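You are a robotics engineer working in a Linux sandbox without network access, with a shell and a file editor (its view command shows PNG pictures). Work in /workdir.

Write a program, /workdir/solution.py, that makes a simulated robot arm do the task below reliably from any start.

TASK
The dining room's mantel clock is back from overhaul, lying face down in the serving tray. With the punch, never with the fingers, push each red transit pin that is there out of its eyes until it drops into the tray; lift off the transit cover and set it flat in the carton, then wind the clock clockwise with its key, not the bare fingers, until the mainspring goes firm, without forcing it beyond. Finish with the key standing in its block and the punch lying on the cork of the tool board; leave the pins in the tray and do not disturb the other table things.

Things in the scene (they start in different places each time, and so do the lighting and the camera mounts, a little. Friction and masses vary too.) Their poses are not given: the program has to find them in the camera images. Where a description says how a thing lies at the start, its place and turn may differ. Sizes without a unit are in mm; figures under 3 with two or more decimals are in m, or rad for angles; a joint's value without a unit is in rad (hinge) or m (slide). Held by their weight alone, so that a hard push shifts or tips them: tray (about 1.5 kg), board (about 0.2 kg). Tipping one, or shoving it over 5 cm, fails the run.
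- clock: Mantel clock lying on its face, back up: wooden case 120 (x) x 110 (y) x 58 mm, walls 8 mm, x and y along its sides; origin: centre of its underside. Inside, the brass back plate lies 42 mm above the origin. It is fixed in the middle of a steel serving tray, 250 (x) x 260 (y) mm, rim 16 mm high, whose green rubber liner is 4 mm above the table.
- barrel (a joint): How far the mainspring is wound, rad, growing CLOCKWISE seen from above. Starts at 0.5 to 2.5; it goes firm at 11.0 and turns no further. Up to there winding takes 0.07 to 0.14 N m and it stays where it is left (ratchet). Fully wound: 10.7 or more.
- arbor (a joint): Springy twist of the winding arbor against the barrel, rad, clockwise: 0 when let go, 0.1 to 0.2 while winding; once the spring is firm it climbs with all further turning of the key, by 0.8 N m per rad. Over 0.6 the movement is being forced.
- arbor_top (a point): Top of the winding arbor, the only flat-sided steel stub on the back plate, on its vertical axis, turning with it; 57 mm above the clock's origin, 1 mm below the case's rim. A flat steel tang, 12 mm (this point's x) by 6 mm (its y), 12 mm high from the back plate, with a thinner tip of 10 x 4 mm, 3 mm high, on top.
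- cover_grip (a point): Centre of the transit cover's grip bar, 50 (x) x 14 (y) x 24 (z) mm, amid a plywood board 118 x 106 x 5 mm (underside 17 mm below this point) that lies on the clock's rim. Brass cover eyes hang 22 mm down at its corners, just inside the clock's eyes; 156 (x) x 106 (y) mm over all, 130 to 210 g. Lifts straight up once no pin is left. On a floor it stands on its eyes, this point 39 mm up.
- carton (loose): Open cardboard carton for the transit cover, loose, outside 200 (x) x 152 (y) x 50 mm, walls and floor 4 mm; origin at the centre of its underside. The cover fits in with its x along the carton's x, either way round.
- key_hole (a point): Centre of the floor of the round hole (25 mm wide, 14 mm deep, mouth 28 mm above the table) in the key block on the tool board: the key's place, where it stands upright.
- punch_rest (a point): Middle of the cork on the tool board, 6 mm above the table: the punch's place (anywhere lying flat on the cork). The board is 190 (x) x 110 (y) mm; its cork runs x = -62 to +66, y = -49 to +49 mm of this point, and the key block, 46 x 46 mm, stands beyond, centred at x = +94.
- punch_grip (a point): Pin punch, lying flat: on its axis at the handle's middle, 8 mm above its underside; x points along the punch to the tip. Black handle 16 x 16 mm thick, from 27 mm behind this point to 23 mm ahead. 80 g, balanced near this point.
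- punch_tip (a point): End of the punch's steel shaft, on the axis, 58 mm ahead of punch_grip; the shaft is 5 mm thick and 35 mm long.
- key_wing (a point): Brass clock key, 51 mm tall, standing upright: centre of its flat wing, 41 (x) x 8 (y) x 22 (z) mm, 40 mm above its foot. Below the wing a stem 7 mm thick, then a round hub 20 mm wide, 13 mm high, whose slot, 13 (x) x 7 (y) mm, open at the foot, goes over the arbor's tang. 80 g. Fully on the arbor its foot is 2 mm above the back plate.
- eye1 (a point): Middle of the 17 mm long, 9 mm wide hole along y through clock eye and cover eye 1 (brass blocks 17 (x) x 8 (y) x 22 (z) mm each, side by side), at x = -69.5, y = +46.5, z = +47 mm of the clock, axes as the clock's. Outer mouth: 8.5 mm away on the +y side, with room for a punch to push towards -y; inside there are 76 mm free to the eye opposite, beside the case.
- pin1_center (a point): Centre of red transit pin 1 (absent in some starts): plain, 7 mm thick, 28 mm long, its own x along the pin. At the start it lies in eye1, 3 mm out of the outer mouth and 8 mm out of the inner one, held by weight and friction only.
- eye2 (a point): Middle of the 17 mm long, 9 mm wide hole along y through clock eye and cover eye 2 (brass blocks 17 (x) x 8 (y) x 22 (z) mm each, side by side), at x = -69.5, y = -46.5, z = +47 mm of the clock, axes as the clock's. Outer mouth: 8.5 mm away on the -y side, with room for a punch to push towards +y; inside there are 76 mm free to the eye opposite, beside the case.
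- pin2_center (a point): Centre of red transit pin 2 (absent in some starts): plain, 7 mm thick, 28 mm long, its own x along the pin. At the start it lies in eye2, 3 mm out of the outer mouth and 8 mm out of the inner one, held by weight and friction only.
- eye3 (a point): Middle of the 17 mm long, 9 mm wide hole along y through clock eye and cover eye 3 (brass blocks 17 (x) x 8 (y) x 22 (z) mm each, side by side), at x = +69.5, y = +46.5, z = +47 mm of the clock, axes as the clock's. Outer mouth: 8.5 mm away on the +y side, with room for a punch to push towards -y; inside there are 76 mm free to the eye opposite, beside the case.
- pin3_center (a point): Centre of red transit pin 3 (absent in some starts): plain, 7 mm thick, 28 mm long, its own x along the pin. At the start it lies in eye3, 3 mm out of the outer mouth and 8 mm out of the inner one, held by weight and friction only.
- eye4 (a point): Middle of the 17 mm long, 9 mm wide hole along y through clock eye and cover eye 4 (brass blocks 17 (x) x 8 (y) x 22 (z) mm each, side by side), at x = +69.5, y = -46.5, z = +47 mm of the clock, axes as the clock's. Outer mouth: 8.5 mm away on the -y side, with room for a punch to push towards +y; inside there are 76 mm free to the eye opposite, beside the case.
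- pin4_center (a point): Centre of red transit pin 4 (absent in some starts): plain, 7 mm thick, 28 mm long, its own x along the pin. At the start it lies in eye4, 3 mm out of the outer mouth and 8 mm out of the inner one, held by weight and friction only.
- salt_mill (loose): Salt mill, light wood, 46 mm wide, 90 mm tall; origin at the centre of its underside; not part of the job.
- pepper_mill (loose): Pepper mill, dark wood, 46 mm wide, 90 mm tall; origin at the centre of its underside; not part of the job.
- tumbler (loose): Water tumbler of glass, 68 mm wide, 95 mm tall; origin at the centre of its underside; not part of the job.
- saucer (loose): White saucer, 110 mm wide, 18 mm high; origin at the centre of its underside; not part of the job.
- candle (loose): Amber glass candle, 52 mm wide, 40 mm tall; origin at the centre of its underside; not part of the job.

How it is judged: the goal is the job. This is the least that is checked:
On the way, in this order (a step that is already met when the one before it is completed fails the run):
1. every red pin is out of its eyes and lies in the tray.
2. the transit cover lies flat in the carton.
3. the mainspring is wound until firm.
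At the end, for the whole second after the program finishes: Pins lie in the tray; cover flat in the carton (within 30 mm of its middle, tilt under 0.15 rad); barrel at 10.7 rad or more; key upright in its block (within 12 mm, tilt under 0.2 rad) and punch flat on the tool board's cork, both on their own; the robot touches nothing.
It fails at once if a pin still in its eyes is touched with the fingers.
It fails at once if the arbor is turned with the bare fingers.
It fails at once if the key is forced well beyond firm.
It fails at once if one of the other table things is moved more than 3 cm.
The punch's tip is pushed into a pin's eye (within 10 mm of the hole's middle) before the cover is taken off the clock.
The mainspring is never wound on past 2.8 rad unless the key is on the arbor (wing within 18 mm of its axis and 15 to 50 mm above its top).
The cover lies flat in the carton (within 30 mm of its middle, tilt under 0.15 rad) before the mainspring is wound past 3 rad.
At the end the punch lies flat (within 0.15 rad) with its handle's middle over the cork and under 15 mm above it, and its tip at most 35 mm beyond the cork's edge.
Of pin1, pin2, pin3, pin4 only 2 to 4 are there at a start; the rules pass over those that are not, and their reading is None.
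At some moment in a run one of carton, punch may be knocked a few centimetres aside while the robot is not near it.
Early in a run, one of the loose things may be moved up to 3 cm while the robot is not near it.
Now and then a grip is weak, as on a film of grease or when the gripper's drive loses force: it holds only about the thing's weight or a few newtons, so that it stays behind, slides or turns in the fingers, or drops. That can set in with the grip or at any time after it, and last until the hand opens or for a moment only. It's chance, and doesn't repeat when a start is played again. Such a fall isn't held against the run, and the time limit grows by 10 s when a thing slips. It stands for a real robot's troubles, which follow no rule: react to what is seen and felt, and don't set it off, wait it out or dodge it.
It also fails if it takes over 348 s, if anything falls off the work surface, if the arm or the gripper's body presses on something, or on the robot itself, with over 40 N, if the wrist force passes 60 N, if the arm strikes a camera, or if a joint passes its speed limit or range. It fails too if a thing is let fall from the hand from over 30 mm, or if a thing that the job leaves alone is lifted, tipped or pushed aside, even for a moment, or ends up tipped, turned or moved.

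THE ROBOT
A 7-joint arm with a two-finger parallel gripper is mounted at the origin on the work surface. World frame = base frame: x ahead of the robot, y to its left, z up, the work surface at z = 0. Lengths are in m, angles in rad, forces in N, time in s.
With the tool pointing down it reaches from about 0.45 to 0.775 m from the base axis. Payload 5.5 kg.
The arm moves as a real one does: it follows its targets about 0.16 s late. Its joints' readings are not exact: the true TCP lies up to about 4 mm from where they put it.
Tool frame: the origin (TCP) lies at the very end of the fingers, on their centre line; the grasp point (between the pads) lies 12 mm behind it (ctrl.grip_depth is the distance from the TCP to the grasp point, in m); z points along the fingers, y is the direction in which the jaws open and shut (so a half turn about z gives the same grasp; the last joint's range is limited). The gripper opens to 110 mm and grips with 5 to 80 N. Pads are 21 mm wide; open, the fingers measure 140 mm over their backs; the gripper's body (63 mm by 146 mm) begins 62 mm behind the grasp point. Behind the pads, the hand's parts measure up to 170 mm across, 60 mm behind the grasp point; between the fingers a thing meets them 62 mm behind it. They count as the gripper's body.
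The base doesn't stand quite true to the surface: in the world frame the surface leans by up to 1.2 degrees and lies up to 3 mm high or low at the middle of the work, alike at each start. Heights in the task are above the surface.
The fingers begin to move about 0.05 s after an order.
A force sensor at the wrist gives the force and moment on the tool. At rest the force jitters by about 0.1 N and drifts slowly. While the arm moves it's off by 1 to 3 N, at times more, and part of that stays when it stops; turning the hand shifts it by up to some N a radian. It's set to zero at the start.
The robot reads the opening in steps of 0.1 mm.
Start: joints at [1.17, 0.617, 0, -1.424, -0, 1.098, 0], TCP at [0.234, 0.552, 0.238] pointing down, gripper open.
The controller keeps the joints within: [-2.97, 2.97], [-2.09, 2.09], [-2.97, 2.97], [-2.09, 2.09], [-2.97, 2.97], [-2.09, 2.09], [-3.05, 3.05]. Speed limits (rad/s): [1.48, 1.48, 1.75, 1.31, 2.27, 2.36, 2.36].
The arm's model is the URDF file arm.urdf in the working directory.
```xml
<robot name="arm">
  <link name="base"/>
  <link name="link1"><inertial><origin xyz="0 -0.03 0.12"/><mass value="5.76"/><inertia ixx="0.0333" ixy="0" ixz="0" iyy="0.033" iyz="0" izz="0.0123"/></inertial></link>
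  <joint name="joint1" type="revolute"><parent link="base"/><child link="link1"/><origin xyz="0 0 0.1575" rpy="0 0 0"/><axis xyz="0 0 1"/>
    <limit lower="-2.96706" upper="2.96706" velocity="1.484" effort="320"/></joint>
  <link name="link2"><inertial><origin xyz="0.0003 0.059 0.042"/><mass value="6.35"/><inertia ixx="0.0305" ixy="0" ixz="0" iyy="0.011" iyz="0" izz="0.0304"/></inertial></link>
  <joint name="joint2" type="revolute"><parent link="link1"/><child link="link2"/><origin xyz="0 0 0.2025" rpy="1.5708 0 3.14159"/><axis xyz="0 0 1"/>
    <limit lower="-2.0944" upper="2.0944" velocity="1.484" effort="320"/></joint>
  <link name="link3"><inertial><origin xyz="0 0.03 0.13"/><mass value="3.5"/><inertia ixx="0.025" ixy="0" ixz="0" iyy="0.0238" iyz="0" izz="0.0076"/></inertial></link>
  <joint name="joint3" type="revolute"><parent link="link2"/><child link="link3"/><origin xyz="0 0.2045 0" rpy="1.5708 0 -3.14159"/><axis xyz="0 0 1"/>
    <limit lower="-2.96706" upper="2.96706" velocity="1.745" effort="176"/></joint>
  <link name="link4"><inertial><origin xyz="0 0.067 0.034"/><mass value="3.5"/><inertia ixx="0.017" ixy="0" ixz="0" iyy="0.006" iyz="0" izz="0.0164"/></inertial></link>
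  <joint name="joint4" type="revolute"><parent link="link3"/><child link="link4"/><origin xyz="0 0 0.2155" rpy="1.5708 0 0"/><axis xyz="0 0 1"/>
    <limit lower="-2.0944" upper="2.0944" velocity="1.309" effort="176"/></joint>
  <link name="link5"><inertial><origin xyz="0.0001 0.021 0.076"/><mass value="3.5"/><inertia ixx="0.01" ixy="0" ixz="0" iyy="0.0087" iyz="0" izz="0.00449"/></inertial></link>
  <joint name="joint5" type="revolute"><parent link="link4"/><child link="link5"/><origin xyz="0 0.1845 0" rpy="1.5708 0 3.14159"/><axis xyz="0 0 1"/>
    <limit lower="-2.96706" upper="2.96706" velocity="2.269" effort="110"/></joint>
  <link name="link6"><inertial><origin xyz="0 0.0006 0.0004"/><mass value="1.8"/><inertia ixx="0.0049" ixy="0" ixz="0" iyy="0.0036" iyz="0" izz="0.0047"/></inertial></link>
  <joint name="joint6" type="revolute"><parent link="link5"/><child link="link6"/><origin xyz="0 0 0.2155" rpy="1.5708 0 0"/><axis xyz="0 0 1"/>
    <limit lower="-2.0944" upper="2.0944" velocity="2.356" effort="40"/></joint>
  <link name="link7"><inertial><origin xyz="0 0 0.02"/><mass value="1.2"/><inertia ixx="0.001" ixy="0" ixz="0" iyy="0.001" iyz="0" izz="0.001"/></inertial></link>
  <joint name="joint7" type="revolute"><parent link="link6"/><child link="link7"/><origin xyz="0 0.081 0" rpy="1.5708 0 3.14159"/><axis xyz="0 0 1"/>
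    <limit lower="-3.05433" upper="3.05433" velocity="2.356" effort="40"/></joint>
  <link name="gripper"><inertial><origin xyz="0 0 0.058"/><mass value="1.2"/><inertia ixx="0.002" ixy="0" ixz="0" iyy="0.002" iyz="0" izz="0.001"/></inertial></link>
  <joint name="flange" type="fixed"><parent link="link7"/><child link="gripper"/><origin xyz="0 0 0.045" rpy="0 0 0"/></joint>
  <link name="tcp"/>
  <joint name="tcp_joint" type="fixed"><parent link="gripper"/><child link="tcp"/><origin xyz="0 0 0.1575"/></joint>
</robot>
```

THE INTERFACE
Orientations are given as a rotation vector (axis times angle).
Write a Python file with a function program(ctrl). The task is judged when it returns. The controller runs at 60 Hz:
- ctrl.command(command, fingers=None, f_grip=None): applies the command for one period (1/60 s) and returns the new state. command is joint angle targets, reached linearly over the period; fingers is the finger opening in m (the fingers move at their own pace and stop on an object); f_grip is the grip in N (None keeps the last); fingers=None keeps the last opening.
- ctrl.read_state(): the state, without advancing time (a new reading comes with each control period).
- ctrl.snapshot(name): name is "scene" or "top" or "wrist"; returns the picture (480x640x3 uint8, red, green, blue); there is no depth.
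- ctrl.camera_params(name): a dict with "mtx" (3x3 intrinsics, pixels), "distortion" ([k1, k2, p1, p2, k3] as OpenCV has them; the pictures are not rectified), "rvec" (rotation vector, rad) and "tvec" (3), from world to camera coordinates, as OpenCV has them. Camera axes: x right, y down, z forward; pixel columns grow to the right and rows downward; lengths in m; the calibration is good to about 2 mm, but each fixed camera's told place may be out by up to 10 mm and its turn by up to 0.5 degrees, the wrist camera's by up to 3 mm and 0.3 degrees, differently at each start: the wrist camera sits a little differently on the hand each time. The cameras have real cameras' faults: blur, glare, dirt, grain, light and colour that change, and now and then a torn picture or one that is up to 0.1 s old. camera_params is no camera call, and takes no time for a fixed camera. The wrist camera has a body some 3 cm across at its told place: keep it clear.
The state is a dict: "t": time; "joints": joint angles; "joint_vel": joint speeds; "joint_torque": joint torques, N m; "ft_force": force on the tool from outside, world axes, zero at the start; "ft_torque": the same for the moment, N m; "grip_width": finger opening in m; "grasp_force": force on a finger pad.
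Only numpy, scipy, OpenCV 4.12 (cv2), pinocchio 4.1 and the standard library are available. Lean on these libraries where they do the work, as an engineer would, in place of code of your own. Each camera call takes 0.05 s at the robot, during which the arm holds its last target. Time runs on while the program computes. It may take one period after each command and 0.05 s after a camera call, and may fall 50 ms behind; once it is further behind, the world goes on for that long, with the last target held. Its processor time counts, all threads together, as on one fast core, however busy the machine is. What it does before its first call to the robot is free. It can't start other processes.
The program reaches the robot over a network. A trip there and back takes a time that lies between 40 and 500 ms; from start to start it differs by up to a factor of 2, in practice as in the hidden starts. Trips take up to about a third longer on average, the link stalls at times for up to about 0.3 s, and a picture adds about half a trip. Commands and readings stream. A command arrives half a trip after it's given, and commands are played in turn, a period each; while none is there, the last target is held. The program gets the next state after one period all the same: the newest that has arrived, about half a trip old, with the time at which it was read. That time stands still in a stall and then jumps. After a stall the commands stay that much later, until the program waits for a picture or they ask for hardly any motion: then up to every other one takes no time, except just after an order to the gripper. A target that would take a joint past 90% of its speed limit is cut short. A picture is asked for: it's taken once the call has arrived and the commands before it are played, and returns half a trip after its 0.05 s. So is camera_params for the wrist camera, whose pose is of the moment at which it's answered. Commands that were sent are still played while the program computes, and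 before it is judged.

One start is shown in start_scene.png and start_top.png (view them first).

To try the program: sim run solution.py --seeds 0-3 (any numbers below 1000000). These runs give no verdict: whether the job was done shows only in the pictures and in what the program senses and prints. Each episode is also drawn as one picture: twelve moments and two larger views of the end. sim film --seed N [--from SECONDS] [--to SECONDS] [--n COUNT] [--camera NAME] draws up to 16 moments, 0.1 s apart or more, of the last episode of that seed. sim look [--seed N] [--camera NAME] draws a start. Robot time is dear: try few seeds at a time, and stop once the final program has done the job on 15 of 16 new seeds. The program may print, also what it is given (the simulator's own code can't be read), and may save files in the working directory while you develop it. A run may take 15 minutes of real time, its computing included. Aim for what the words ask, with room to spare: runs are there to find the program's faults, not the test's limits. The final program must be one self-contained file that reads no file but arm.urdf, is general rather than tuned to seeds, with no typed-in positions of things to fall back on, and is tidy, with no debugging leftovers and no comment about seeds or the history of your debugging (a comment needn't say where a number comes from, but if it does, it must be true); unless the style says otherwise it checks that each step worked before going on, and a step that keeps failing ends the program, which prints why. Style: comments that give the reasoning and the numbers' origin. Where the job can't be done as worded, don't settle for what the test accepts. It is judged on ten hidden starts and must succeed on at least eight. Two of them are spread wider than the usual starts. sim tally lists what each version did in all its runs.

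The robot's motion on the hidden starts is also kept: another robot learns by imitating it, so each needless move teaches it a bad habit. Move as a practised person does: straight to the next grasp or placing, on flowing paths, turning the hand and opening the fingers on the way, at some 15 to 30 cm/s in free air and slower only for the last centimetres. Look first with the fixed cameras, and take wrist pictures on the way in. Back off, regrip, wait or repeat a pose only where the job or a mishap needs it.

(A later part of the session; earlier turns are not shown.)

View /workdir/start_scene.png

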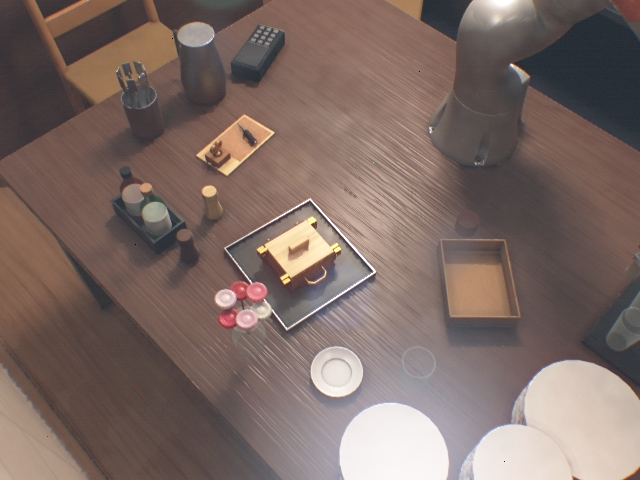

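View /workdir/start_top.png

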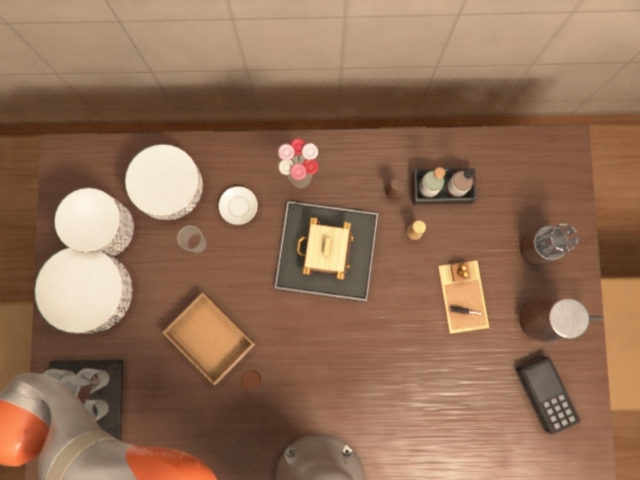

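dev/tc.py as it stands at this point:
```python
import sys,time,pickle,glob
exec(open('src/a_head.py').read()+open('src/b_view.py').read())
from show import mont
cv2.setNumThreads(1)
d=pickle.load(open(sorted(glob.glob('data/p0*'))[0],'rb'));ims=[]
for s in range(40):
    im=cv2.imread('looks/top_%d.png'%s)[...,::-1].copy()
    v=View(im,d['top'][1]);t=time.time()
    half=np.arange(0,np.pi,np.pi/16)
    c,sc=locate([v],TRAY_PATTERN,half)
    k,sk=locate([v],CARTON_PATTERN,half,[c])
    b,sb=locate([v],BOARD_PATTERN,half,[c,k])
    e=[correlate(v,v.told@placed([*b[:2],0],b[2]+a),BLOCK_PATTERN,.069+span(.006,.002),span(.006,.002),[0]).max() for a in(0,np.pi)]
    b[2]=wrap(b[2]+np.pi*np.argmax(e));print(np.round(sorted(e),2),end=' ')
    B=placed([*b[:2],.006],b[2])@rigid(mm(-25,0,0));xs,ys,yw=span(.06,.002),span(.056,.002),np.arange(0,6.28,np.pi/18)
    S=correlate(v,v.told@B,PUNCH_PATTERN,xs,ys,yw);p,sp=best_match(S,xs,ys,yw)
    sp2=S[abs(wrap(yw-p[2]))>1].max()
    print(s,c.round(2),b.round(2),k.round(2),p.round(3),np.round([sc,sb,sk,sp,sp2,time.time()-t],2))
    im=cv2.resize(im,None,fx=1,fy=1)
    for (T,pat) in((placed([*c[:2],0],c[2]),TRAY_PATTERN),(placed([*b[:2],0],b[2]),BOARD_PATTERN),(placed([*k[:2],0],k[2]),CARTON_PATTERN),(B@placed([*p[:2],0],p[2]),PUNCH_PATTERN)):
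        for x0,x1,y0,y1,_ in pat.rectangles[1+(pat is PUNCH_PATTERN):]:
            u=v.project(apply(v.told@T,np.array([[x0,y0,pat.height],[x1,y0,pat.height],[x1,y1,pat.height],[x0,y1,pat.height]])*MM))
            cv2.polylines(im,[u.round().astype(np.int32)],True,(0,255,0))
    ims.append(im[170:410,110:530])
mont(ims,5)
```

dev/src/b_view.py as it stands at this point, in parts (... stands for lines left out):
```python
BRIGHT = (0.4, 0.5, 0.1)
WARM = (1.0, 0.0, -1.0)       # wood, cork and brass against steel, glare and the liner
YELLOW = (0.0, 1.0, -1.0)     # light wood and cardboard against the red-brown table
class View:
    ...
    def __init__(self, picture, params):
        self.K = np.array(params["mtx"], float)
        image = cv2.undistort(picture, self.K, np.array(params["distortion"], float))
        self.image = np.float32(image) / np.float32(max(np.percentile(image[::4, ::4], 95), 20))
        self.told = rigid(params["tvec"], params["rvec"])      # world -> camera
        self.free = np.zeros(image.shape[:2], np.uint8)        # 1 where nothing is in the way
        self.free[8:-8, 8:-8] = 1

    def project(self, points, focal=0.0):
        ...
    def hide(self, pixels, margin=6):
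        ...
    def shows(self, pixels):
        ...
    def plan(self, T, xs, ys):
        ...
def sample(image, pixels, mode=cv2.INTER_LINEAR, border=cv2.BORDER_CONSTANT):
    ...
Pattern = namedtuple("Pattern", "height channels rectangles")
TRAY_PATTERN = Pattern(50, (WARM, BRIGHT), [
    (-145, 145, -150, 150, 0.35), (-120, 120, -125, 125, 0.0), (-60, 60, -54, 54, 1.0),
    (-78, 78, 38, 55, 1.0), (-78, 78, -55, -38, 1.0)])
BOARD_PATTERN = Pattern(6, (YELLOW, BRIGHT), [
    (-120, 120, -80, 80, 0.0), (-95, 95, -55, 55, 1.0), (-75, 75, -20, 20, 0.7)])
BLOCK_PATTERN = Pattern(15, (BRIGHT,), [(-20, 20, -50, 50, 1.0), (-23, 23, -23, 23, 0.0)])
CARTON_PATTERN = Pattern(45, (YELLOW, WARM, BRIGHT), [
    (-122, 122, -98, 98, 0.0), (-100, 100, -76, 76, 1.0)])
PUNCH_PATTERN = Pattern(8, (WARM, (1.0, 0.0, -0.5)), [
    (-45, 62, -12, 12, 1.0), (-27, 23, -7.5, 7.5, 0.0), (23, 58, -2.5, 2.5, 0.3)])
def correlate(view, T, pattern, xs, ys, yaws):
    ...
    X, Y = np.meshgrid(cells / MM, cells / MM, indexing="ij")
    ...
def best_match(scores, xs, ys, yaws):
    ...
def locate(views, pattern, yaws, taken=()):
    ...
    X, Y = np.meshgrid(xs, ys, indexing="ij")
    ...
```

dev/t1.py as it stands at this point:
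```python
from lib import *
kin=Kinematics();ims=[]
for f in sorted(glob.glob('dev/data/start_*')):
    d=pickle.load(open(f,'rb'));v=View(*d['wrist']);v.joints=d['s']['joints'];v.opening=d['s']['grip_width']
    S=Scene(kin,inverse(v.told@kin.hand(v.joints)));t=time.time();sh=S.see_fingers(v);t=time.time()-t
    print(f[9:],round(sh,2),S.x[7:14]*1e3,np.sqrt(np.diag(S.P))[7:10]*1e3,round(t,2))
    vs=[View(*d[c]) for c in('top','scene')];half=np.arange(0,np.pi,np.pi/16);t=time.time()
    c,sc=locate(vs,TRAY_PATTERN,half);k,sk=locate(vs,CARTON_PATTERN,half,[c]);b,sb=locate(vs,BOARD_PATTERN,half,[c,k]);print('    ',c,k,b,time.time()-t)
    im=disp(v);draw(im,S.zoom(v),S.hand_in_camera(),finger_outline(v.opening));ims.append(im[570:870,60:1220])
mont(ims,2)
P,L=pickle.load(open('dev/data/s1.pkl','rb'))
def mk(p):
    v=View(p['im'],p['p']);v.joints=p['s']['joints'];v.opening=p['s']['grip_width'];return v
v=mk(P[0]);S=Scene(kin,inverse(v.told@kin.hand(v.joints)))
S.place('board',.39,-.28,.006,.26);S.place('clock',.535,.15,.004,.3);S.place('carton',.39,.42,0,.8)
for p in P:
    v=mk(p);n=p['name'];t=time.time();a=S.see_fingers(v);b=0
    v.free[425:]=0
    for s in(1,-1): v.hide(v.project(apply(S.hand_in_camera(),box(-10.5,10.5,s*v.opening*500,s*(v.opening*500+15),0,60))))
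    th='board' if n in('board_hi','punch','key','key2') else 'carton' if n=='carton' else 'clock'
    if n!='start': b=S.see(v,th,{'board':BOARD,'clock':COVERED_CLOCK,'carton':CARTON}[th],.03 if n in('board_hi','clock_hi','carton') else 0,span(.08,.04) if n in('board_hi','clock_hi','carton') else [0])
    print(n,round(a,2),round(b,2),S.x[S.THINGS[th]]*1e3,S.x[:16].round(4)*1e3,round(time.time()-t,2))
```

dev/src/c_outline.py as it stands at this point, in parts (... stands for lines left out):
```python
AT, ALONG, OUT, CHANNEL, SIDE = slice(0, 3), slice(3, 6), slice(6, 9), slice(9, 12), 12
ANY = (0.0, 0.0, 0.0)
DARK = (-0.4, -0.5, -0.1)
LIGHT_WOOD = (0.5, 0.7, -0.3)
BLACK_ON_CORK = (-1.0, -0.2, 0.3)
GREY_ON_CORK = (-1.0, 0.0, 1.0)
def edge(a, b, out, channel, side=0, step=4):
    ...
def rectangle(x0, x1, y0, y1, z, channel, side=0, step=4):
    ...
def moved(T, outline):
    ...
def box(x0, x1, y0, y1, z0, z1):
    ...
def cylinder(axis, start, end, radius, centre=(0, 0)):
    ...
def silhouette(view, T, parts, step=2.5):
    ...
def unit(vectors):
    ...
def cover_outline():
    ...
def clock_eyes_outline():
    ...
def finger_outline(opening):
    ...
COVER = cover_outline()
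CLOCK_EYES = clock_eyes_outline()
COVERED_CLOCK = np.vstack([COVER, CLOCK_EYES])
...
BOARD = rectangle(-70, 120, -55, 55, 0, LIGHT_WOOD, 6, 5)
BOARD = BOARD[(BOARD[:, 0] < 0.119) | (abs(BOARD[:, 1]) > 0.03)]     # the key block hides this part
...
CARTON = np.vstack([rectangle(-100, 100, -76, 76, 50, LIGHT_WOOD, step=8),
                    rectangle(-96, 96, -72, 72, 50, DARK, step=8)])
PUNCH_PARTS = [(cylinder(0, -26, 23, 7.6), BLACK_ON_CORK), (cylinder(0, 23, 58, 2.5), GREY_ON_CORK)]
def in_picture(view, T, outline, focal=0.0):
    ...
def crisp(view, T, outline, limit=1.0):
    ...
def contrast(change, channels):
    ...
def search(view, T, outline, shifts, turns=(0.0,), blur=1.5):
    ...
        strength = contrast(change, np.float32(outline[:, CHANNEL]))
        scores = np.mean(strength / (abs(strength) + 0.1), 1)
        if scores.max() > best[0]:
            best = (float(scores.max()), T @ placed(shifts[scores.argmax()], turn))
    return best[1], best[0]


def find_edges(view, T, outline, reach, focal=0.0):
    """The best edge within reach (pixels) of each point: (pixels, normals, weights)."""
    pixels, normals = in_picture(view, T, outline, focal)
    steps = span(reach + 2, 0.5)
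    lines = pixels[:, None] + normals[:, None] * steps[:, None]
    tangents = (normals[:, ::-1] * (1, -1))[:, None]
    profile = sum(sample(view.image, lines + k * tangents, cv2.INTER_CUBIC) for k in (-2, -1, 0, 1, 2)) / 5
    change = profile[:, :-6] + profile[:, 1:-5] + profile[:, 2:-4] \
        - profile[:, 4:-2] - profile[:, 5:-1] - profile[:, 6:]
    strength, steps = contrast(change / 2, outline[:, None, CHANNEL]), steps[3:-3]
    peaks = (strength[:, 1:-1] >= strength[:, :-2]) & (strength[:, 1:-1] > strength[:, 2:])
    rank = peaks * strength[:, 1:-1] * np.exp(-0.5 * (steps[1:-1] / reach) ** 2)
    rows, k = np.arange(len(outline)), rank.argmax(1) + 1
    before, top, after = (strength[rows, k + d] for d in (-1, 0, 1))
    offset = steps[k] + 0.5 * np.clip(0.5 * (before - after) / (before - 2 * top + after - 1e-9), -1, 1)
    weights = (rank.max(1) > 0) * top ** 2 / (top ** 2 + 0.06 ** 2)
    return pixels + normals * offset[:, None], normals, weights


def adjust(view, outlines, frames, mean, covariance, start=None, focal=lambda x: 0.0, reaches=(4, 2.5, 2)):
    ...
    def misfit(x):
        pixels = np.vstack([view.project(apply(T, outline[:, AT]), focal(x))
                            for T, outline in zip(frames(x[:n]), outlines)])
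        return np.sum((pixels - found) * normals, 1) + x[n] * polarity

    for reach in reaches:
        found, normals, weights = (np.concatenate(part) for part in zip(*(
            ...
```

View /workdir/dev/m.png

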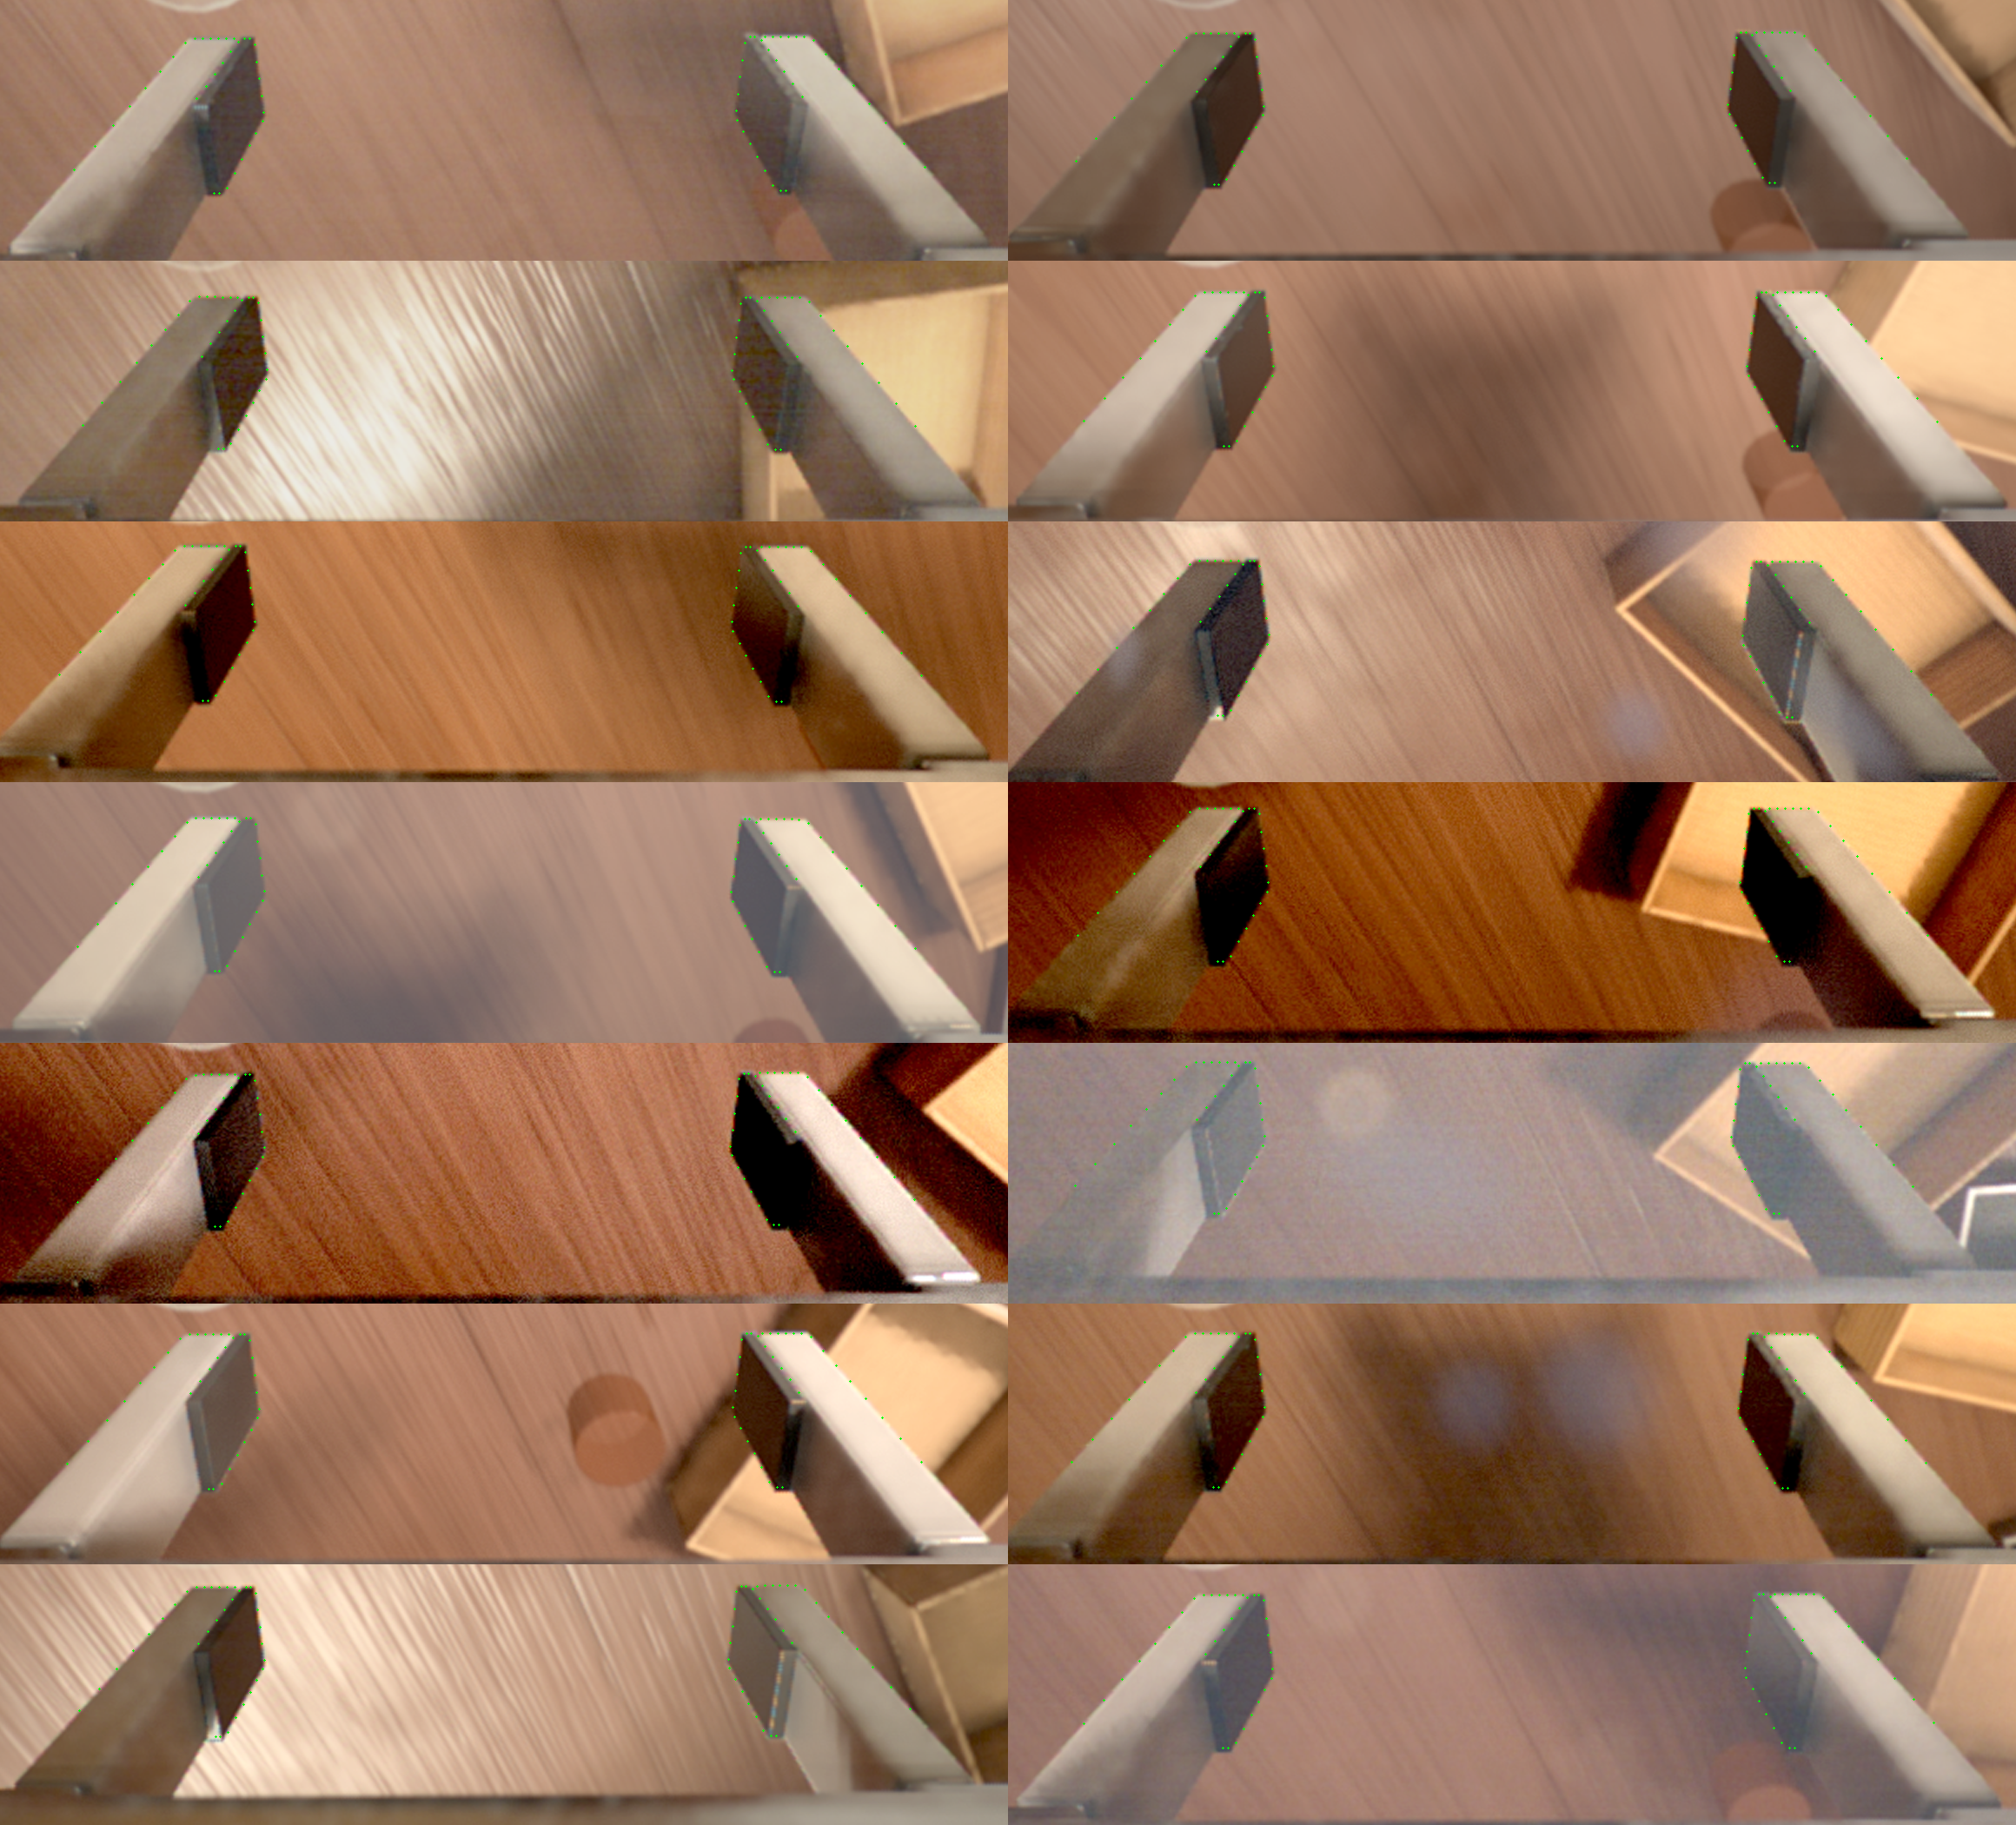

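```bash
cd /workdir/dev; python3 - <<'E'
s=open('src/b_view.py').read()
s=s.replace("""        self.image = np.float32(image) / np.float32(max(np.percentile(image[::4, ::4], 95), 20))
""","""        black, white = np.percentile(image[8:-8:4, 8:-8:4], (2, 97))
        self.image = np.float32((image - black) / max(white - black, 15))
""")
open('src/b_view.py','w').write(s)
E
cat > src/e_arm.py <<'E'

# ---------------------------------------------------------------- the arm

FAST, NEAR, SLOW = 0.28, 0.10, 0.04     # m/s: free air, beside things, the last centimetres
TWIST_LIMIT = 2.98                      # joint 7 stops at 3.05; the table's lean needs the rest
JOINT_SPEEDS = 0.7 * np.array([1.48, 1.48, 1.75, 1.31, 2.27, 2.36, 2.36])


class Slipped(Exception):
    """The thing in the hand has gone, or no longer sits as it was gripped."""


def twist_for(T):
    """Joint 7's angle for a downward hand pose."""
    return wrap(np.arctan2(T[1, 3], T[0, 3]) - yaw_of(T))


class Arm:
    """Streams smooth paths to the controller and keeps the latest readings."""

    def __init__(self, ctrl):
        self.ctrl, self.kinematics = ctrl, Kinematics()
        self.state = ctrl.read_state()
        self.target = np.array(self.state["joints"])
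        self.recent = deque([self.state], 60)
        self.order = {}
        self.holding = None     # the finger opening at which the present grip closed
        self.wrist_params = ctrl.camera_params("wrist")
        camera = rigid(self.wrist_params["tvec"], self.wrist_params["rvec"])
        self.scene = Scene(self.kinematics, inverse(camera @ self.kinematics.hand(self.target)))

    def aim(self):
        """The hand's pose as commanded."""
        return self.scene.hand(self.target)

    def hand(self):
        """The hand's pose as last read."""
        return self.scene.hand(self.state["joints"])

    def mean(self, key, count=4):
        return np.mean([state[key] for state in list(self.recent)[-count:]], 0)

    def send(self, joints):
        self.target = joints
        self.state = self.ctrl.command(joints, **self.order)
        self.order = {}
        self.recent.append(self.state)

    def wait(self, seconds):
        for _ in range(round(seconds / PERIOD)):
            self.send(self.target)

    def settle(self):
        """Wait until the readings show the arm at its target, or held off it."""
        for _ in range(60):
            if abs(self.state["joints"] - self.target).max() < 3e-4:
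                return
            self.send(self.target)

    def plan(self, legs, ease=0.45):
        """Joint targets, one per period, along legs [(hand pose, speed)].

        Each leg is timed at constant speed; averaging over `ease` seconds then
        rounds the corners, the start and the stop.  Long legs swing round the
        base, which keeps them within the arm's reach.
        """
        offsets = self.scene.x[Scene.JOINTS]
        knots, times, here = [self.target + offsets], [0.0], self.aim()
        twist = twist_for(here)
        for goal, speed in legs:
            a, b = (complex(*T[:2, 3]) for T in (here, goal))
            goal_twist = np.clip(twist_for(goal), -TWIST_LIMIT, TWIST_LIMIT)
            length = np.linalg.norm(goal[:3, 3] - here[:3, 3])
            last = here[:3, 3]
            for u in np.linspace(0, 1, 2 + int(max(length / 0.015, abs(goal_twist - twist) / 0.2)))[1:]:
                xy = a * (b / a) ** u if abs(b - a) > 0.3 else a + u * (b - a)
                xyz = np.array([xy.real, xy.imag, here[2, 3] + u * (goal[2, 3] - here[2, 3])])
                yaw = np.angle(xy) - twist - u * (goal_twist - twist)
                tilt = tilt_of(here) + u * (tilt_of(goal) - tilt_of(here))
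                knots.append(self.kinematics.solve(placed(xyz, yaw, tilt), knots[-1]))
                times.append(times[-1] + max(np.linalg.norm(xyz - last) / speed, 1e-4,
                                             np.max(abs(knots[-1] - knots[-2]) / JOINT_SPEEDS)))
                last = xyz
            here, twist = goal, goal_twist
        kernel = np.hanning(round(ease / PERIOD) + 2)[1:-1]
        clock = PERIOD * np.arange(2 - len(kernel), times[-1] / PERIOD + len(kernel))
        return np.array([np.convolve(np.interp(clock, times, joint), kernel / kernel.sum(), "valid")
                         for joint in np.transpose(knots)]).T - offsets

    def move(self, *legs, guard=None, ease=0.45):
        """Follow legs to their end (True), or until guard() is true (False).

        A guarded move also watches while the arm, which runs late, catches up.
        """
        path = self.plan(legs, ease)
        for index, joints in enumerate(path):
            self.send(joints)
            if guard and guard():
                return False
            if self.lost():
                self.brake(path[index:])
                raise Slipped("it left the fingers")
        for _ in range(60 if guard else 0):
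            if abs(self.state["joints"] - self.target).max() < 5e-4:
                break
            self.send(self.target)
            if guard():
                return False
        return True

    def brake(self, path):
        """Come smoothly to a stop along the rest of a path."""
        for position in np.cumsum(np.linspace(1, 0, 16)):
            self.send(np.array([np.interp(position, np.arange(len(path)), joint) for joint in path.T]))

    def shift(self, x=0.0, y=0.0, z=0.0):
        """The commanded pose shifted along the hand's own axes (mm)."""
        return self.aim() @ rigid(mm(x, y, z))

    def resistance(self, direction, limit):
        """A guard: the force along direction has risen by limit (N) from now."""
        before = self.mean("ft_force", 10) @ direction
        return lambda: self.mean("ft_force") @ direction - before > limit

    def lost(self):
        return self.holding is not None and self.state["grip_width"] < self.holding - 3 * MM

    def open(self, opening):
        """Order the fingers open; they move while the arm goes on."""
        self.order, self.holding = {"fingers": opening}, None

    def release(self, opening):
        """Open the fingers and wait until they are clear of the thing."""
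        clear = min(self.state["grip_width"] + 3 * MM, opening - 1 * MM)
        self.open(opening)
        for _ in range(120):
            self.send(self.target)
            if self.state["grip_width"] > clear:
                return
        raise Failure("the fingers do not open")

    def grasp(self, thickness, force):
        """Close the fingers; returns whether they stopped on something of this thickness."""
        self.order = {"fingers": 0.0, "f_grip": force}
        start = self.state["grip_width"]
        for _ in range(150):
            self.send(self.target)
            before, width = self.recent[-min(5, len(self.recent))], self.state["grip_width"]
            if width < start - 1 * MM and self.state["t"] > before["t"] + 0.04 \
                    and abs(width - before["grip_width"]) < 0.15 * MM:
                break
        if abs(width - thickness) < 2 * MM:
            self.holding = width
        return self.holding is not None

    def look(self, hidden=()):
        """A wrist picture, with the gripper and the hand-frame hulls in hidden masked out."""
        self.wait(0.25)     # the arm runs 0.16 s late, and a picture may be 0.1 s old
        view = View(self.ctrl.snapshot("wrist"), self.wrist_params)
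        self.send(self.target)
        view.joints, view.opening = np.array(self.state["joints"]), self.state["grip_width"]
        if self.holding is None:
            self.scene.see_fingers(view)
        half = view.opening / MM / 2
        fingers = [box(-10.5, 10.5, s * half, s * (half + 15), 0, 60) for s in (1, -1)]
        for hull in (*fingers, *hidden):
            view.hide(view.project(apply(self.scene.hand_in_camera(), hull)))
        view.free[418:] = 0     # the gripper's body fills the rows from about 425 down
        return view

    def fixed_view(self, name):
        return View(self.ctrl.snapshot(name), self.ctrl.camera_params(name))

E
cat > rec.py <<'E'

# ---- recording wrapper (development only)
import pickle as _pk, os as _os, time as _time
_LOG={'steps':[],'pics':[],'notes':[]}
class _Rec:
    def __init__(s,c): s.c=c; s.grip_depth=c.grip_depth; s.arm=None
    def command(s,q,**k):
        st=s.c.command(q,**k); _LOG['steps'].append((np.array(q),k,st)); return st
    def read_state(s): return s.c.read_state()
    def camera_params(s,n):
        p=s.c.camera_params(n); _LOG['p_'+n]=p; return p
    def snapshot(s,n):
        import sys
        im=s.c.snapshot(n); f=sys._getframe(1); a=f.f_locals.get('self'); st=s.c.read_state()
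        _LOG['pics'].append(dict(cam=n,im=im,st=st,by=f.f_back.f_code.co_name,x=a.scene.x.copy(),P=a.scene.P.copy(),hold=a.holding,i=len(_LOG['steps']))); _LOG['mount']=a.scene.camera_on_hand
        return im
def _now(): return _LOG['steps'][-1][2]['t'] if _LOG['steps'] else 0
def _fmt(r):
    if isinstance(r,np.ndarray) and r.shape==(4,4): return 'T%s yaw %.3f'%((r[:3,3]*1e3).round(1),yaw_of(r))
    if isinstance(r,(tuple,list)): return '('+', '.join(_fmt(x) for x in r)+')'
    if isinstance(r,(float,np.floating)): return '%.3f'%r
    if isinstance(r,np.ndarray): return str(r.round(4)) if r.size<9 else '.'
    return str(r) if isinstance(r,(str,int,bool,np.bool_,dict,set,type(None))) else '.'
def _trace(o,n):
    f=o[n] if isinstance(o,dict) else getattr(o,n)
    def g(*a,**k):
        try: r=f(*a,**k)
        except Exception as e:
            _LOG['notes'].append('%6.1f %s RAISED %r'%(_now(),n,e)); raise
        _LOG['notes'].append('%6.1f %s %s -> %s'%(_now(),n,' '.join(_fmt(x) for x in a if _fmt(x)!='.' and isinstance(x,(str,int,float,tuple))),_fmt(r))); return r
    if isinstance(o,dict): o[n]=g
    else: setattr(o,n,g)
for _n in ('see','see_fingers'): _trace(Scene,_n)
_trace(Arm,'grasp')
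for _n,_f in list(vars(Job).items()):
    if callable(_f) and not _n.startswith('_') and _n not in getattr(Job,'_quiet',()): _trace(Job,_n)
for _n in list(globals()):
    if _n.startswith(('find_','pin_','measure_')) and _n!='find_edges': _trace(globals(),_n)
_program=program
def program(ctrl):
    try: _program(_Rec(ctrl))
    except Exception:
        import traceback; _LOG['notes'].append(traceback.format_exc()); print(traceback.format_exc()[-900:])
    finally:
        _pk.dump(_LOG,open('/workdir/dev/data/run_%s.pkl'%_TAG,'wb'))
E
cat > go.sh <<'E'
#!/bin/bash
# usage: go.sh extra.py|- seed...
cd /workdir; cat dev/src/*.py > solution.py; x=$1; shift
for s in "$@"; do
 ( { cat solution.py; [ "$x" != - ] && cat dev/$x; echo "_TAG='$s'"; cat dev/rec.py; } > dev/try_$s.py; sim run dev/try_$s.py --seeds $s > dev/data/out_$s.txt 2>&1; rm dev/try_$s.py ) 
 cat dev/data/out_$s.txt
done
E
chmod +x go.sh
cat > notes.py <<'E'
import pickle,sys
for s in sys.argv[1:]: print('== ',s);print('\n'.join(pickle.load(open('/workdir/dev/data/run_%s.pkl'%s,'rb'))['notes']))
E
cat > src/f_job.py <<'E'

# ---------------------------------------------------------------- the job

HALF_TURN = np.arange(0, np.pi, np.pi / 16)
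FULL_TURN = np.arange(0, 2 * np.pi, np.pi / 18)
TRAVEL = 135            # mm above the table for the TCP: over the tumbler (95) with the key or the punch
EYES = [(sx, sy) for sx in (1, -1) for sy in (1, -1)]
PUNCH_DEPTH = 5         # mm from the TCP up to the held punch's axis: fingertips 3 mm off the cork


def at(T, x=0.0, y=0.0, z=0.0, yaw=0.0):
    """Frame T shifted (mm) along its own axes, then turned."""
    return T @ placed(mm(x, y, z), yaw)


def raised(T, height):
    result = T.copy()
    result[2, 3] = height * MM
    return result


def between(A, B, share):
    """The hand pose a share of the way from A to B, as the arm would pass it."""
    a, b = complex(*A[:2, 3]), complex(*B[:2, 3])
    xy = a * (b / a) ** share if abs(b - a) > 0.3 else a + share * (b - a)
    twist = twist_for(A) + share * (twist_for(B) - twist_for(A))
    return placed((xy.real, xy.imag, A[2, 3] + share * (B[2, 3] - A[2, 3])), np.angle(xy) - twist, tilt_of(B))


def find_punch(view, surface, xs, ys):
    """The punch's frame on a surface (in the camera's frame), and its score."""
    (x, y, yaw), score = best_match(correlate(view, surface, PUNCH_PATTERN, xs, ys, FULL_TURN), xs, ys, FULL_TURN)
    return placed((x, y, 8 * MM), yaw), score


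def measure_punch(view, surface, rough):
    outline = silhouette(view, surface @ rough, PUNCH_PARTS)
    outline = outline[view.shows(in_picture(view, surface @ rough, outline)[0])]
    x, _, (share,) = adjust(view, [outline], lambda x: [surface @ rough @ placed((*x[:2], 0), x[2])],
                            np.zeros(3), np.diag([0.003, 0.003, 0.1]) ** 2, reaches=(5, 3, 2))
    return rough @ placed((*x[:2], 0), x[2]), share


def pin_redness(view, clock, eye):
    """How much redder the place of a pin's inner end is than the liner beside it."""
    sx, sy = eye
    colours = [sample(view.image, view.project(apply(clock, MM * grid(sx * xs, sy * np.linspace(31, 35, 5), [48])))[None])[0].mean(0)
               for xs in (69.5 + span(2, 1), 77 + span(1, 1))]
    return np.array([*colours[0], *colours[1]])


class Job:
    _quiet = ("over", "nearest")

    def __init__(self, ctrl):
        self.arm = Arm(ctrl)
        self.scene = self.arm.scene

    def survey(self):
        views = [self.arm.fixed_view(name) for name in ("top", "scene")]
        self.arm.look()
        clock, _ = locate(views, TRAY_PATTERN, HALF_TURN)
        carton, _ = locate(views, CARTON_PATTERN, HALF_TURN, [clock])
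        board, _ = locate(views, BOARD_PATTERN, HALF_TURN, [clock, carton])
        ends = [placed((*board[:2], 6 * MM), board[2] + turn) for turn in (0, np.pi)]
        board = at(max(ends, key=lambda T: sum(
            correlate(view, view.told @ T, BLOCK_PATTERN, 0.069 + span(play, 0.002), span(play, 0.002), [0]).max()
            for view, play in zip(views, (0.006, 0.02)))), -25)
        self.scene.place("clock", *clock[:2], 4 * MM, wrap(clock[2], np.pi))
        self.scene.place("carton", *carton[:2], 0, carton[2])
        self.scene.place("board", *board[:3, 3], yaw_of(board))
        self.punch, _ = find_punch(views[0], views[0].told @ board, span(0.06, 0.002), span(0.05, 0.002))

    def over(self, goal, height=TRAVEL, rise=30, drop=0):
        """Legs of an arch from the present pose to goal, level at height."""
        here = self.arm.aim()
        start, end = at(here, z=rise), at(goal, z=drop)
        length = np.linalg.norm(end[:2, 3] - start[:2, 3]) + 1e-6
        legs = [(start, NEAR)] if rise else []
        for T, near in ((start, 0), (end, 1)):
            climb = height * MM - T[2, 3]
            if climb > 0:
                share = min(0.35, 0.5 * climb / length)
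                legs.append((raised(between(start, end, abs(near - share)), height), FAST))
        return legs + [(end, FAST)]

    def nearest(self, T):
        """Of a grasp and its half turn, the one that needs less of a twist."""
        now = twist_for(self.arm.aim())
        return min((T, at(T, yaw=np.pi)), key=lambda G: abs(twist_for(G) - now) + 9 * (abs(twist_for(G)) > 2.9))

    def take_punch(self):
        arm, scene = self.arm, self.scene
        board = scene.pose("board")
        arm.open(0.032)
        watch = at(at(board, 15, 0, 110, yaw_of(self.punch)), -40)
        arm.move(*self.over(watch, rise=0))
        view = arm.look()
        scene.see(view, "board", BOARD, 0.035, span(0.08, 0.04))
        zoomed, surface = scene.zoom(view), scene.in_camera(view, "board")
        rough, _ = find_punch(zoomed, surface, span(0.07, 0.002), span(0.06, 0.002))
        self.punch, _ = measure_punch(zoomed, surface, rough)
        grip = at(scene.pose("board") @ self.punch, z=-PUNCH_DEPTH)
        arm.move((at(grip, z=65), FAST), (at(grip, z=20), 0.15), (grip, SLOW))
        arm.grasp(0.016, 50)
        self.punch_in_hand = rigid(mm(0, 0, PUNCH_DEPTH))

    def punch_pose(self, eye, gap):
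        """Hand pose with the punch's tip on an eye's axis, gap (mm) outside its mouth."""
        sx, sy = eye
        punch = at(self.scene.pose("clock"), 69.5 * sx, (55 + gap + 58) * sy, 47, -sy * np.pi / 2)
        return punch @ inverse(self.punch_in_hand)

    def push_pins(self):
        arm, scene = self.arm, self.scene
        clock = scene.pose("clock")
        side = int(np.sign((inverse(clock) @ arm.aim())[1, 3]))
        arm.move(*self.over(at(clock, 0, 65 * side, 136, -side * np.pi / 2)))
        held = [apply(self.punch_in_hand, points) for points, _ in PUNCH_PARTS]
        view = arm.look(held)
        scene.see(view, "clock", COVERED_CLOCK, 0.035, span(0.08, 0.04))
        for eye in EYES:
            pin_redness(scene.zoom(view), scene.in_camera(view, "clock"), eye)
        last = None
        for eye in [(1, side), (-1, side), (-1, -side), (1, -side)]:
            ready = self.punch_pose(eye, 11)
            if last is None:
                legs = [(at(ready, -4, 0, 45), FAST)]
            elif last[1] == eye[1]:
                out = self.punch_pose(last, 12)
                legs = [(out, NEAR), (at(between(out, ready, 0.5), -8, 0, 15), FAST)]
            else:
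                out = self.punch_pose(last, 12)
                legs = [(out, NEAR), (at(out, 0, 0, 45), FAST), (raised(between(out, ready, 0.15), 120), FAST),
                        (raised(between(out, ready, 0.85), 120), FAST), (at(ready, -4, 0, 45), FAST)]
            arm.move(*legs, (ready, 0.2))
            view = arm.look(held)
            scene.see(view, "clock", COVERED_CLOCK)
            pin_redness(scene.zoom(view), scene.in_camera(view, "clock"), eye)
            guard = arm.resistance(-ready[:3, 0], 5)
            ok = arm.move((self.punch_pose(eye, 6), SLOW), (self.punch_pose(eye, -3), 0.02), (self.punch_pose(eye, -24), SLOW), guard=guard, ease=0.25)
            print(eye, ok)
            arm.look(held)
            last = eye
        self.way_out = [(self.punch_pose(last, 12), NEAR), (at(self.punch_pose(last, 12), z=50), FAST)]

    def lay_punch(self):
        arm = self.arm
        arm.move(*self.way_out)
        rest = at(self.scene.pose("board"), 2, 0, 8.5, np.pi / 2)
        rest = at(rest, -12) @ inverse(self.punch_in_hand)
        arm.move(*self.over(rest, rise=0, drop=60), (at(rest, z=15), 0.15), (rest, SLOW))
        arm.settle()
        arm.release(0.034)

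    def move_cover(self):
        arm, scene = self.arm, self.scene
        grip = self.nearest(at(scene.pose("clock"), z=67))
        arm.move(*self.over(at(grip, -55, 0, 65), rise=50))
        view = arm.look()
        scene.see(view, "clock", COVERED_CLOCK)
        for eye in EYES:
            pin_redness(scene.zoom(view), scene.in_camera(view, "clock"), eye)
        grip = self.nearest(at(scene.pose("clock"), z=67))
        arm.move((at(grip, z=35), FAST), (at(grip, z=12), NEAR), (grip, SLOW))
        arm.grasp(0.014, 40)
        cover_in_hand = inverse(grip) @ scene.pose("clock")
        if not arm.move((at(grip, z=8), 0.025), guard=arm.resistance(-grip[:3, 2], 10), ease=0.25):
            raise Failure("stuck")
        down = self.nearest(at(scene.pose("carton"), z=4 + 31 + 1))
        arm.move(*self.over(at(down, -15, 0, 120), 150))
        view = arm.look([apply(cover_in_hand, box(-78, 78, -53, 53, 36, 63))])
        scene.see(view, "carton", CARTON, 0.05, span(0.3, 0.05))
        down = self.nearest(at(scene.pose("carton"), z=4 + 31 + 1))
        arm.move((at(down, z=70), FAST), (at(down, z=15), NEAR), (down, SLOW))
        arm.settle()
        arm.release(0.04)

    def run(self):
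        self.survey()
        self.take_punch()
        self.push_pins()
        self.lay_punch()
        self.move_cover()


def program(ctrl):
    cv2.setNumThreads(1)
    try:
        Job(ctrl).run()
    except Failure as reason:
        print("Stopped:", reason)
E
cat > x1.py <<'E'

_run=Job.run
def run(self):
    _run(self); arm,scene=self.arm,self.scene;c=scene.pose('clock')
    arm.move(*self.over(at(c,-55,0,100),rise=60)); arm.look()
    arm.move((at(at(c,0,0,75,1.57),-50),FAST)); arm.look()
    k=at(scene.pose('board'),94,0,0)
    arm.move(*self.over(at(k,-35,0,85),rise=0)); arm.look()
Job.run=run
E
time ./go.sh x1.py 0; python3 notes.py 0
```

```text
seed 0: ran (52.46 s, 1.14 s of it while the program computed)
  peaks (forces smoothed over 0.04 s; joint_speed as a share of its limit): {'wrist_N': 7.36, 'joint_speed': 0.7}
  printed:
    (1, -1) True
    (-1, -1) True
    (-1, 1) True
    (1, 1) True
seed 0 drawn, picture: /workdir/pics/film_18_0.png
1 run
==  0
   1.0 see_fingers  -> 0.914
   1.0 find_punch  -> (T[60. 22.  8.] yaw -0.698, 0.836)
   1.0 survey  -> None
   5.8 see_fingers  -> 0.914
   5.8 see board 0.035 -> 0.908
   5.8 find_punch  -> (T[62. 22.  8.] yaw -0.698, 0.844)
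   5.8 measure_punch  -> (T[62.5 20.2  8. ] yaw -0.675, 0.800)
   7.9 grasp 0.016 50 -> True
   7.9 take_punch  -> None
  10.4 see clock 0.035 -> 0.893
  10.4 pin_redness (1, 1) -> [ 2.510e-01  1.090e-02 -1.000e-04  1.498e-01  1.356e-01  9.420e-02]
  10.4 pin_redness (1, -1) -> [0.5536 0.1183 0.0788 0.1328 0.1125 0.0879]
  10.4 pin_redness (-1, 1) -> [0.3186 0.1905 0.2241 0.3989 0.3896 0.3514]
  10.4 pin_redness (-1, -1) -> [0.3326 0.3147 0.2703 0.331  0.3267 0.2917]
  10.4 punch_pose (1, -1) 11 -> T[609.9 -59.3  49. ] yaw 1.239
  12.0 see clock -> 1.000
  12.0 pin_redness (1, -1) -> [0.7694 0.2234 0.2065 0.1215 0.1104 0.0838]
  12.0 punch_pose (1, -1) 6 -> T[609.7 -55.3  49. ] yaw 1.237
  12.0 punch_pose (1, -1) -3 -> T[612.7 -46.8  49. ] yaw 1.237
  12.0 punch_pose (1, -1) -24 -> T[619.6 -27.   49. ] yaw 1.237
  14.1 punch_pose (-1, -1) 11 -> T[476.8 -14.5  50.5] yaw 1.237
  14.1 punch_pose (1, -1) 12 -> T[607.8 -61.   49. ] yaw 1.237
  16.0 see clock -> 1.000
  16.0 pin_redness (-1, -1) -> [0.3632 0.3468 0.2926 0.4499 0.4187 0.3442]
  16.0 punch_pose (-1, -1) 6 -> T[478.6  -9.5  51. ] yaw 1.235
  16.0 punch_pose (-1, -1) -3 -> T[481.6  -1.   51. ] yaw 1.235
  16.0 punch_pose (-1, -1) -24 -> T[488.5  18.8  51. ] yaw 1.235
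  18.2 punch_pose (-1, 1) 11 -> T[558.7 219.9  50.9] yaw -1.907
  18.2 punch_pose (-1, -1) 12 -> T[476.6 -15.2  51. ] yaw 1.235
  22.0 see clock -> 1.000
  22.0 pin_redness (-1, 1) -> [0.5853 0.1177 0.0974 0.3111 0.2986 0.2284]
  22.0 punch_pose (-1, 1) 6 -> T[559.5 214.3  51.9] yaw -1.910
  22.0 punch_pose (-1, 1) -3 -> T[556.5 205.8  51.9] yaw -1.910
  22.0 punch_pose (-1, 1) -24 -> T[549.5 186.   51.9] yaw -1.910
  24.5 punch_pose (1, 1) 11 -> T[692.2 172.7  50.6] yaw -1.910
  24.5 punch_pose (-1, 1) 12 -> T[561.5 220.   51.9] yaw -1.910
  26.4 see clock -> 0.953
  26.4 pin_redness (1, 1) -> [0.5143 0.0905 0.0762 0.1059 0.098  0.0778]
  26.4 punch_pose (1, 1) 6 -> T[690.8 167.7  50.8] yaw -1.910
  26.4 punch_pose (1, 1) -3 -> T[687.8 159.2  50.8] yaw -1.910
  26.4 punch_pose (1, 1) -24 -> T[680.8 139.4  50.8] yaw -1.910
  28.9 punch_pose (1, 1) 12 -> T[692.8 173.4  50.8] yaw -1.910
  28.9 punch_pose (1, 1) 12 -> T[692.8 173.4  50.8] yaw -1.910
  28.9 push_pins  -> None
  33.3 lay_punch  -> None
  35.9 see_fingers  -> 0.771
  35.9 see clock -> 0.902
  35.9 pin_redness (1, 1) -> [0.0872 0.073  0.0497 0.1428 0.1296 0.0946]
  35.9 pin_redness (1, -1) -> [0.0447 0.028  0.0109 0.0605 0.0487 0.021 ]
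  35.9 pin_redness (-1, 1) -> [0.4551 0.4387 0.4068 0.4898 0.4629 0.4272]
  35.9 pin_redness (-1, -1) -> [0.2769 0.2524 0.1941 0.2881 0.2727 0.2098]
  37.4 grasp 0.014 40 -> True
  40.8 see carton 0.050 -> 0.808
  43.0 move_cover  -> None
  45.7 see_fingers  -> 0.786
  47.7 see_fingers  -> 0.829
  51.1 see_fingers  -> 0.843
  51.1 run  -> None

real	1m1.005s
user	0m0.044s
sys	0m0.016s
```

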